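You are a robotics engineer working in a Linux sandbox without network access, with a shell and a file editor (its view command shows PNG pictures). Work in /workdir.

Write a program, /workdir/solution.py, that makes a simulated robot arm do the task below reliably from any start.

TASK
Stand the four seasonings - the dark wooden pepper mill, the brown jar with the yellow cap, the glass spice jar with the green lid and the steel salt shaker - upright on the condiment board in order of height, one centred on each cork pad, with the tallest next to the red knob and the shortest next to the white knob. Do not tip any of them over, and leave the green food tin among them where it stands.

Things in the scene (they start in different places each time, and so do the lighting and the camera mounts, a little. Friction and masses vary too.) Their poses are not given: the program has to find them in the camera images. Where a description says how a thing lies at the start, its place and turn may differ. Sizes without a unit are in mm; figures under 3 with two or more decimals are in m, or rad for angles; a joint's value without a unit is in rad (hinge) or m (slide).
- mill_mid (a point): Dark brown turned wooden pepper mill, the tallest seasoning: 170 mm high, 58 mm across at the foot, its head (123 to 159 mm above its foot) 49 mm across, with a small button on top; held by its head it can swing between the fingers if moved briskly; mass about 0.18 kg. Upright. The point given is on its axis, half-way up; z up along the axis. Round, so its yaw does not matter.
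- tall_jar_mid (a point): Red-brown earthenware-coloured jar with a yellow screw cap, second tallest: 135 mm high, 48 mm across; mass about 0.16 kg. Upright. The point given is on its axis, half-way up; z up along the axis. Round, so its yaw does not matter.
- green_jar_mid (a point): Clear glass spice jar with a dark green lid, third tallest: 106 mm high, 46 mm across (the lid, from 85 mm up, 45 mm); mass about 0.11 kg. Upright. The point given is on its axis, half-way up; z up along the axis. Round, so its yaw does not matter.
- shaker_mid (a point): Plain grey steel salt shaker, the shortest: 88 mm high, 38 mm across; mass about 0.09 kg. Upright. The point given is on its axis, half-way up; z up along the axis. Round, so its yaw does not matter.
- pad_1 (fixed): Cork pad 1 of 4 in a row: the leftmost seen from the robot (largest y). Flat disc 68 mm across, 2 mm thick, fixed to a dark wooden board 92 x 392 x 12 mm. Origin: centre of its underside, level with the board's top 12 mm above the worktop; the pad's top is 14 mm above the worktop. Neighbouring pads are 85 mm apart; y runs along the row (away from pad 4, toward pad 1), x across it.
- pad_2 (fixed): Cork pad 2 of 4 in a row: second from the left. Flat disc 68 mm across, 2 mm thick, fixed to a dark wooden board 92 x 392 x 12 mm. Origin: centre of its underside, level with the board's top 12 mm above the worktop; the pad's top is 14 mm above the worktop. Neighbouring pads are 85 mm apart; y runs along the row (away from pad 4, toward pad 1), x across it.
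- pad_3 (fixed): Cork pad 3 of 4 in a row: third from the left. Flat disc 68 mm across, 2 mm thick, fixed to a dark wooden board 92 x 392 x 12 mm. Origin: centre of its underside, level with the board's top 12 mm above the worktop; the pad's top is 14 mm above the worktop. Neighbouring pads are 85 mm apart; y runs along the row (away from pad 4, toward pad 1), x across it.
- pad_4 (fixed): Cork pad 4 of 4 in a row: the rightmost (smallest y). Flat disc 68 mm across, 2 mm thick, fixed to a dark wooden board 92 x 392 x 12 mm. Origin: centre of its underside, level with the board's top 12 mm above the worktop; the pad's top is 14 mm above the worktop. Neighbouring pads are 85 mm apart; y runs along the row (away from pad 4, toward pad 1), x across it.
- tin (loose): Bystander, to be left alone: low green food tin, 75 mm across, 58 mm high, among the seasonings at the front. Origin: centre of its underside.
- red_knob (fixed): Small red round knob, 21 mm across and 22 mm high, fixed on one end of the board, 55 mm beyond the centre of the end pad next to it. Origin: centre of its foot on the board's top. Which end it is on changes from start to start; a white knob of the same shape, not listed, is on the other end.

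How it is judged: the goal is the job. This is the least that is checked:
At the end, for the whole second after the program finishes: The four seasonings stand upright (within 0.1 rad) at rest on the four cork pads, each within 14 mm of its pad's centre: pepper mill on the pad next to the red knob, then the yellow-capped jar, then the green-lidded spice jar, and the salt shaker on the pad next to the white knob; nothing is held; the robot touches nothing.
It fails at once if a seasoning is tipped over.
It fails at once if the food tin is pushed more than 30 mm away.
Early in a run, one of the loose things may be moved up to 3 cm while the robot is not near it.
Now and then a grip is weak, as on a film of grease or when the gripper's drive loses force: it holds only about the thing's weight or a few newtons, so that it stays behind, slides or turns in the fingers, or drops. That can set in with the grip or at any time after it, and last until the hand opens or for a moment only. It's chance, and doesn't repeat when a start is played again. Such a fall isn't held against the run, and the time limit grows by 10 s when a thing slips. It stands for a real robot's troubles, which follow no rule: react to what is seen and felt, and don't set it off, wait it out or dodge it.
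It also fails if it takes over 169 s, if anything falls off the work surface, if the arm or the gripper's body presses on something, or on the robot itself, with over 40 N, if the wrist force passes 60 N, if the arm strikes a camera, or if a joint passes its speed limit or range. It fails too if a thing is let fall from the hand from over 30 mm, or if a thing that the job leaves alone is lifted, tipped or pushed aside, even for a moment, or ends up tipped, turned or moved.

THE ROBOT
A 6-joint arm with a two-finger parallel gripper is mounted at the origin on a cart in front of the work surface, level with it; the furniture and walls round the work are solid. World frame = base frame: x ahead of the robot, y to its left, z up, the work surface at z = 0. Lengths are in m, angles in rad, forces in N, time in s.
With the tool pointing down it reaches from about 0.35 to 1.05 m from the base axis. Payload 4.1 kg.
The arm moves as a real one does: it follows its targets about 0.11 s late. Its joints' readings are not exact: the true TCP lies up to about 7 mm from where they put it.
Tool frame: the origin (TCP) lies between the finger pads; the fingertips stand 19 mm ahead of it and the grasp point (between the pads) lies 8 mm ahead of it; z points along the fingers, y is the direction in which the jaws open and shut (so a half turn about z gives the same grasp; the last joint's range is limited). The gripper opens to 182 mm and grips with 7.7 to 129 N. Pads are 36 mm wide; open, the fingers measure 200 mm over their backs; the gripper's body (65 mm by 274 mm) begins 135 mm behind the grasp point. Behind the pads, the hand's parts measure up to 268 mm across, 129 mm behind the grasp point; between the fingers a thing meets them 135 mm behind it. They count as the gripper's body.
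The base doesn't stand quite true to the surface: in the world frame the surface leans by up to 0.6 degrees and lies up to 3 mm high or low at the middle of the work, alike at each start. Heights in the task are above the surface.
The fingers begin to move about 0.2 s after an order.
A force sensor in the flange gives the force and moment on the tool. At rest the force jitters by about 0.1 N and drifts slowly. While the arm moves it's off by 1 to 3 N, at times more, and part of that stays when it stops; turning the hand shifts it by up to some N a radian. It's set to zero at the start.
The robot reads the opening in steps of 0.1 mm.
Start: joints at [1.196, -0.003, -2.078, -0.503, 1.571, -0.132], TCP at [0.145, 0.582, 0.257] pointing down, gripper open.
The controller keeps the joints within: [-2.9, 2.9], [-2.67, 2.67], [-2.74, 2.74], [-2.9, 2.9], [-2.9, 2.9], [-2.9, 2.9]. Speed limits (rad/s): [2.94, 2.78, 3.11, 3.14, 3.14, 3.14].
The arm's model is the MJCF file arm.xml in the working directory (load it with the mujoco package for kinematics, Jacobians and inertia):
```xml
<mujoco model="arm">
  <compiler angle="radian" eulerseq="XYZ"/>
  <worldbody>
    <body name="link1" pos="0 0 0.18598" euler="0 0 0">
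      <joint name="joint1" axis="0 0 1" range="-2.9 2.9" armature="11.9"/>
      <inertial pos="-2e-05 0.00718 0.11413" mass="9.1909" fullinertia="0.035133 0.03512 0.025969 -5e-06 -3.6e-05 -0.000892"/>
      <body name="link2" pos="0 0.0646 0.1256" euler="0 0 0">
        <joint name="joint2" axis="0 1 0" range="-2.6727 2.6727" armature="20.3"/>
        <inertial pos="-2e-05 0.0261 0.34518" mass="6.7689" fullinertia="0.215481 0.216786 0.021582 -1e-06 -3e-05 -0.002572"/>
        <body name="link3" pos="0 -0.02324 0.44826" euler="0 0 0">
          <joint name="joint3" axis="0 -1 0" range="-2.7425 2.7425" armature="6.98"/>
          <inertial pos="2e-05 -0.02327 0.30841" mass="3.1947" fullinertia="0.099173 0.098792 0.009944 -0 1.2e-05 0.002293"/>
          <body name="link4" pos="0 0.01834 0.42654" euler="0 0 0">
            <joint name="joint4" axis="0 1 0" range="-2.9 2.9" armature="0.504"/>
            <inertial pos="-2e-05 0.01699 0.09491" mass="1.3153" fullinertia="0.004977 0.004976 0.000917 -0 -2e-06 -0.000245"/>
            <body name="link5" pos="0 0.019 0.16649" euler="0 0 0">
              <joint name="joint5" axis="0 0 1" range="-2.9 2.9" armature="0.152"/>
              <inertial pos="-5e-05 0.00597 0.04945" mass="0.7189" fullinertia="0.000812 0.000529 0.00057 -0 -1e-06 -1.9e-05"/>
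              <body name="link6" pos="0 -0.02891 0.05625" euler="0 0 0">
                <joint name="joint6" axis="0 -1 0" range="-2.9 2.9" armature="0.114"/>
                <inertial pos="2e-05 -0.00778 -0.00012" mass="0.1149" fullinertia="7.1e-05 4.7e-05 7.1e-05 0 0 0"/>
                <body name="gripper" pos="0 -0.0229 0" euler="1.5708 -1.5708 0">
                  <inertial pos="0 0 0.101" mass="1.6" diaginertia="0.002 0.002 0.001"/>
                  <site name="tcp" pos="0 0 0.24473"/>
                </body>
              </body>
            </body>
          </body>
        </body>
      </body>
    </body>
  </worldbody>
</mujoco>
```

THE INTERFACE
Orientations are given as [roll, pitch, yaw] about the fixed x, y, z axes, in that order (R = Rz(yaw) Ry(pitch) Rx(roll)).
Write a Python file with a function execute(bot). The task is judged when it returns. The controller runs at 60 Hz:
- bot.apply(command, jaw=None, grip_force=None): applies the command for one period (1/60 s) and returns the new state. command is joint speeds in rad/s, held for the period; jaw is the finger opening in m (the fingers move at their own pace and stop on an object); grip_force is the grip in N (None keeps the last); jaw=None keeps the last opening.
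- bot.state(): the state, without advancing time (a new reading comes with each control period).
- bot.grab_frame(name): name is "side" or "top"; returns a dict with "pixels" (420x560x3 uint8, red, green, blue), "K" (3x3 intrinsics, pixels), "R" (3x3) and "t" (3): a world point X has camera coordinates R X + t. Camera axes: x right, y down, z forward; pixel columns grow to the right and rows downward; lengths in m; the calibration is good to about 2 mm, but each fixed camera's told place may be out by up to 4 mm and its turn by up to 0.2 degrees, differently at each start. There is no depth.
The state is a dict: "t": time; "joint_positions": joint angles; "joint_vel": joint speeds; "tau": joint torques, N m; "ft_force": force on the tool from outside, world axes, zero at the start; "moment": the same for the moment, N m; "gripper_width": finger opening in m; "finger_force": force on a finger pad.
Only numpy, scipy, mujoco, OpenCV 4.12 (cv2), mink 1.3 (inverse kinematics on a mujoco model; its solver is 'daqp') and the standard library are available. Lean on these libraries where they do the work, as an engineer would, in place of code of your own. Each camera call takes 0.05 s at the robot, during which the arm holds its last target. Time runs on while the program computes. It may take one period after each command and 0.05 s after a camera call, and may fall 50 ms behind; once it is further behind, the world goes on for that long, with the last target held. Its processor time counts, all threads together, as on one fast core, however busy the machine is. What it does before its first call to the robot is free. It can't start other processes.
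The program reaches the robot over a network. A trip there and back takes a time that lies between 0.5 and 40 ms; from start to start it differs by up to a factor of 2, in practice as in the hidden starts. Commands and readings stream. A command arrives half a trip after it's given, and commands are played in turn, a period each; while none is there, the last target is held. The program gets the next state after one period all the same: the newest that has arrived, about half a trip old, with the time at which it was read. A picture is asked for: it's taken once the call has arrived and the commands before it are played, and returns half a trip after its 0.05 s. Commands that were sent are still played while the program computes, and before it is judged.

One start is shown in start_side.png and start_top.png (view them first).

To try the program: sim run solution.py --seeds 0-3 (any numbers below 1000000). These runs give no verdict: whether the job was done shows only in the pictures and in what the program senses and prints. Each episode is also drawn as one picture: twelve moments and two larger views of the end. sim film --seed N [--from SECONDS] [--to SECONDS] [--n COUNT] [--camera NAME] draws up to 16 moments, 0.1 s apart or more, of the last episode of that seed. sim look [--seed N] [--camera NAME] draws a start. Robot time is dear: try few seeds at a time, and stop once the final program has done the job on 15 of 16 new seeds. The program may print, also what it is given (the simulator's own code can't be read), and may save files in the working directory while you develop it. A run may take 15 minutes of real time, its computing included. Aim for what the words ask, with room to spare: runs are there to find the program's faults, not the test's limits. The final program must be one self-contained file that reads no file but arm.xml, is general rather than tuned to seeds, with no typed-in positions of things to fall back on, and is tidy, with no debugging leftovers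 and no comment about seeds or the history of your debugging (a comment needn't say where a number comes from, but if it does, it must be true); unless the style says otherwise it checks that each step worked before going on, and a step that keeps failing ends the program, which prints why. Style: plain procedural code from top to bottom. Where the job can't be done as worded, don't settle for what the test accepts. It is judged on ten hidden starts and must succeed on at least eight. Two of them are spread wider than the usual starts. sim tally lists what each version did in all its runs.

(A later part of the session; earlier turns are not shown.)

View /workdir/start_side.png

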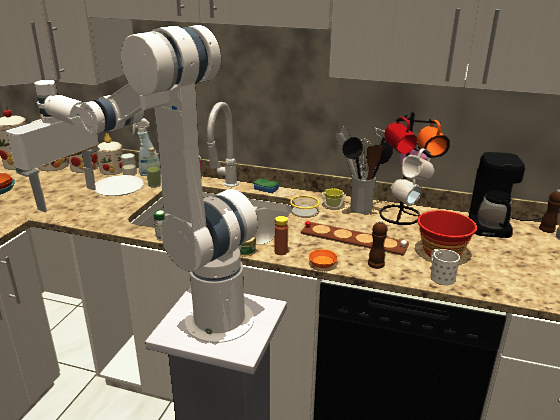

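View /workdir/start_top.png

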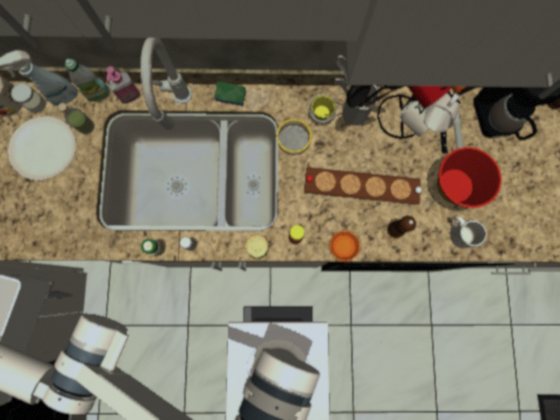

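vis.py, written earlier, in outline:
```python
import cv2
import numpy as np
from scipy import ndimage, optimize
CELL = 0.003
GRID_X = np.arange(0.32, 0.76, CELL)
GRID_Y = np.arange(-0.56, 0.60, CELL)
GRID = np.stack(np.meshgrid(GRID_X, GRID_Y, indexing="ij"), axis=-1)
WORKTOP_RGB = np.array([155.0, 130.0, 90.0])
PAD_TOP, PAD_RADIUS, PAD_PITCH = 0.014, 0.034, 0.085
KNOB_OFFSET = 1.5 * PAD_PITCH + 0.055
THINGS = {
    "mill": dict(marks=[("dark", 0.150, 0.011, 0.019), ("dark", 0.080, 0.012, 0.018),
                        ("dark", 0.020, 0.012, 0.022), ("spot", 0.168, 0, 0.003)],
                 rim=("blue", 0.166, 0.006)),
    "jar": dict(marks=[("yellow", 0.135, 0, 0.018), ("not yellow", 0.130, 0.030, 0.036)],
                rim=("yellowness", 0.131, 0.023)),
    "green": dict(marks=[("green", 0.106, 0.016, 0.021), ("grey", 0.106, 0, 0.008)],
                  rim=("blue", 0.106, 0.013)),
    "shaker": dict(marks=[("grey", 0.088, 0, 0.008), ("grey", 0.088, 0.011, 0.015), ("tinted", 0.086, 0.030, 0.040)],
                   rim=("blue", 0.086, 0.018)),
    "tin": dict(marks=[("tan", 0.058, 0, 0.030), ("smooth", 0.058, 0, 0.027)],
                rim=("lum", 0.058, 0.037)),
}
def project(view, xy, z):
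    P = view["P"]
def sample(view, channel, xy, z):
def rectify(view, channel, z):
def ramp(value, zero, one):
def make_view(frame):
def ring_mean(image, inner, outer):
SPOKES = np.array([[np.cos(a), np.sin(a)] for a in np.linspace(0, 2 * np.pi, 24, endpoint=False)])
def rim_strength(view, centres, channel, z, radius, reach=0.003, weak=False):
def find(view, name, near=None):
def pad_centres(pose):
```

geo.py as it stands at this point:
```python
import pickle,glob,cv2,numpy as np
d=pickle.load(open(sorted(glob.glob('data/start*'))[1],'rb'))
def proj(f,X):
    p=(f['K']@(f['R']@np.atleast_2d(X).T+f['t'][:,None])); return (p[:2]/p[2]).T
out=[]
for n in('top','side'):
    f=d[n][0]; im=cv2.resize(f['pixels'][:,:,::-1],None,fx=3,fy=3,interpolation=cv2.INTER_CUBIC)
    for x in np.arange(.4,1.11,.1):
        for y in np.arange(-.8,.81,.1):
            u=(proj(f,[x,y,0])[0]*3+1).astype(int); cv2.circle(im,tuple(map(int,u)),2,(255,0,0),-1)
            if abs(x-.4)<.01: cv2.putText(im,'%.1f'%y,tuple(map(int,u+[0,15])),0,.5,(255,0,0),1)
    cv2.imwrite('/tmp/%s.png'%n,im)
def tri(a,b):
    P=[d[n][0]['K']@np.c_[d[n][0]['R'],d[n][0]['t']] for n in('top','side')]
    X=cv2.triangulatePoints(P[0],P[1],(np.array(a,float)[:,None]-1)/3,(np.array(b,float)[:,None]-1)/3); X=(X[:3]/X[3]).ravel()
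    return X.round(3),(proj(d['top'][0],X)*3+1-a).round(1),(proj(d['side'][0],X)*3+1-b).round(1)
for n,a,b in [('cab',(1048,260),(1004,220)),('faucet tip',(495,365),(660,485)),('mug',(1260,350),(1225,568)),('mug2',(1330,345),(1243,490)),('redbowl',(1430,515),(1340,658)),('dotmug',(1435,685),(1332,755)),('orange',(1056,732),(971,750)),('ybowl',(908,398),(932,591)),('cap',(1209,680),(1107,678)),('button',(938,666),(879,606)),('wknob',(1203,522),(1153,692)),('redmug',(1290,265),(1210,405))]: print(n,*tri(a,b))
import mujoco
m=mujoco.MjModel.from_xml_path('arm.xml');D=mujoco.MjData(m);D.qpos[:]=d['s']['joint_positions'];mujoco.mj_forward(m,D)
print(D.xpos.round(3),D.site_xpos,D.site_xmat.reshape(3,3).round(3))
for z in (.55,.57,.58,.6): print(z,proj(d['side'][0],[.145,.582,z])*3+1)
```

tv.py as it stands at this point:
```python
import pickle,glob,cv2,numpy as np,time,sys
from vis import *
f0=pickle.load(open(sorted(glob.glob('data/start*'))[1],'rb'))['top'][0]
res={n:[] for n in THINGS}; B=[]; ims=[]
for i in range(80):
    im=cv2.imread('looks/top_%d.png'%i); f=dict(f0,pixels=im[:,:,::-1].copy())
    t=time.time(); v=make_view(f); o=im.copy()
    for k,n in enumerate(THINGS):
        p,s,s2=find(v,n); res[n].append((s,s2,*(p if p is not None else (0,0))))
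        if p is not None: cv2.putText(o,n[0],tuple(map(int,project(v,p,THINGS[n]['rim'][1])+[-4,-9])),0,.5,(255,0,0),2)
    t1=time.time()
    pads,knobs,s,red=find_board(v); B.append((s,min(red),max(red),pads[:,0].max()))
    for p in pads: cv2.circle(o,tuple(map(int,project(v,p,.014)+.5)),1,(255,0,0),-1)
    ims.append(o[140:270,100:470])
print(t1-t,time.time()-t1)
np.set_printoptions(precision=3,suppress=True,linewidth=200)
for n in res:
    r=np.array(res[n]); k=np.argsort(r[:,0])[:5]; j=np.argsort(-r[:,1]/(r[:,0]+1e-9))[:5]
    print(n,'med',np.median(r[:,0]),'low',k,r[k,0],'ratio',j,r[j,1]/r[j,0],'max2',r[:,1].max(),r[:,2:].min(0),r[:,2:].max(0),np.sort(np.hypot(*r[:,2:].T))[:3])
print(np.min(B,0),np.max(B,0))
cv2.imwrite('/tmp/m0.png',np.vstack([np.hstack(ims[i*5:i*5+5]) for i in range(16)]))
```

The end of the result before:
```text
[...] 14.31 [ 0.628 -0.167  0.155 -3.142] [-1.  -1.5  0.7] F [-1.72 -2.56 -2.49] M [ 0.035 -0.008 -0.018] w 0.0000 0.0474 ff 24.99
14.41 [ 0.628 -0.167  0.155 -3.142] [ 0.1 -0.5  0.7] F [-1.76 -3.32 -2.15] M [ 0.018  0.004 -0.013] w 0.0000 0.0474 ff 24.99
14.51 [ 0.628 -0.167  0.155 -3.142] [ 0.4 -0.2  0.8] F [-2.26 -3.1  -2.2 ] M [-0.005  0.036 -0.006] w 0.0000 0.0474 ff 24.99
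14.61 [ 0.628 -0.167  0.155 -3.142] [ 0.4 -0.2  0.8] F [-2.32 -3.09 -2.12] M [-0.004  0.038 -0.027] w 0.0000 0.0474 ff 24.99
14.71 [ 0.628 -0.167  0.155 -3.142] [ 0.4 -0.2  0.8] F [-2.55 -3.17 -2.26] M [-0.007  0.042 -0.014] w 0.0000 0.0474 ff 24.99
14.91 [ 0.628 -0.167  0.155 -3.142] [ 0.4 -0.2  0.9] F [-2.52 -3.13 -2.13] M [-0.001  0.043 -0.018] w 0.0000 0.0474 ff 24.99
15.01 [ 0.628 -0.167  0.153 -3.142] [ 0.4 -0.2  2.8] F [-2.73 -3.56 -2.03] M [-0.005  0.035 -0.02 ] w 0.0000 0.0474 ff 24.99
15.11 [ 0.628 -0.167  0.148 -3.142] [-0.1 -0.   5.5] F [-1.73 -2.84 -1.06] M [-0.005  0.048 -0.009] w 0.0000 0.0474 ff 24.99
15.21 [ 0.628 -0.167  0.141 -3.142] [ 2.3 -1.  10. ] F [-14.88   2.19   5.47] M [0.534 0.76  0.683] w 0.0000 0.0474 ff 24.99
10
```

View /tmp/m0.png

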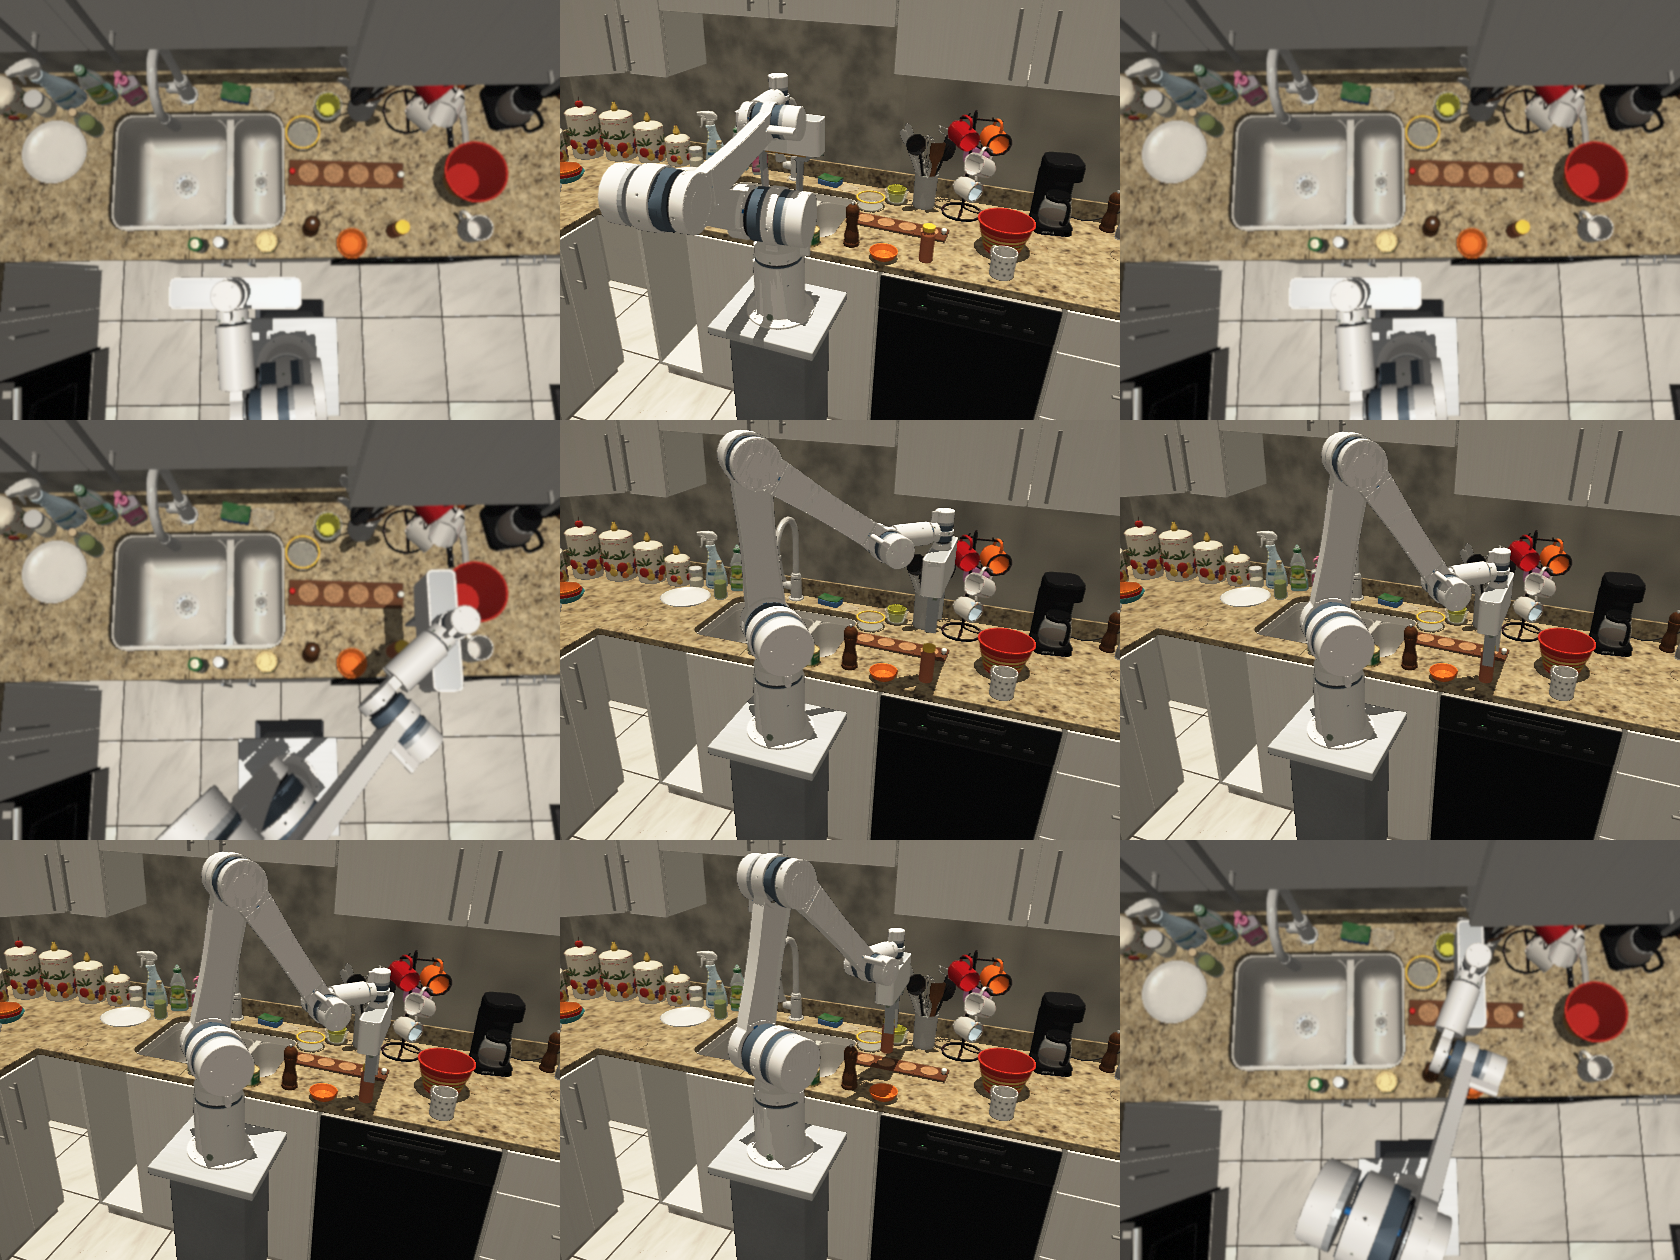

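```bash
cd /workdir; cat > tm.py <<'E'
import pickle,glob,cv2,numpy as np
from vis import *
f0=pickle.load(open(sorted(glob.glob('data/start*'))[1],'rb'))['top'][0]
ims=[]
for i in list(range(17,27))+[34,38,41,45,52,54,58,60,64,66,68,70,71,72,76,79,6,13,57,42,1,11]:
    im=cv2.imread('looks/top_%d.png'%i); v=make_view(dict(f0,pixels=im[:,:,::-1].copy()))
    rgb=cv2.GaussianBlur(v['rgb'],(0,0),1.0)
    patch = rectify(v, "rgb", 0)[(GRID_X > 0.36) & (GRID_X < 0.72)][:, (GRID_Y > -0.5) & (GRID_Y < -0.03)]
    r,g,b=cv2.split(rgb*np.float32(WORKTOP_RGB / np.median(patch, axis=(0, 1)))); tot=r+g+b+20
    v['grey2']=np.float32((r-b)/tot<0.095); v['col']=np.float32((r-g)/tot>0.13)
    k=np.ones((3,3))
    grey=ndimage.binary_opening(rectify(v,'grey2',0)>.5,k); col=ndimage.binary_opening(rectify(v,'col',0.02)>.5,k)
    o=rectify(v,'rgb',0)[:,:,::-1].astype(np.uint8).copy(); o[grey]=(255,100,0); o[col]=(0,0,255)
    ims.append(o[::-1,::-1])
cv2.imwrite('/tmp/m0.png',np.vstack([np.hstack(ims[i*4:i*4+4]) for i in range(8)]))
E
python tm.py
```

View /tmp/m0.png

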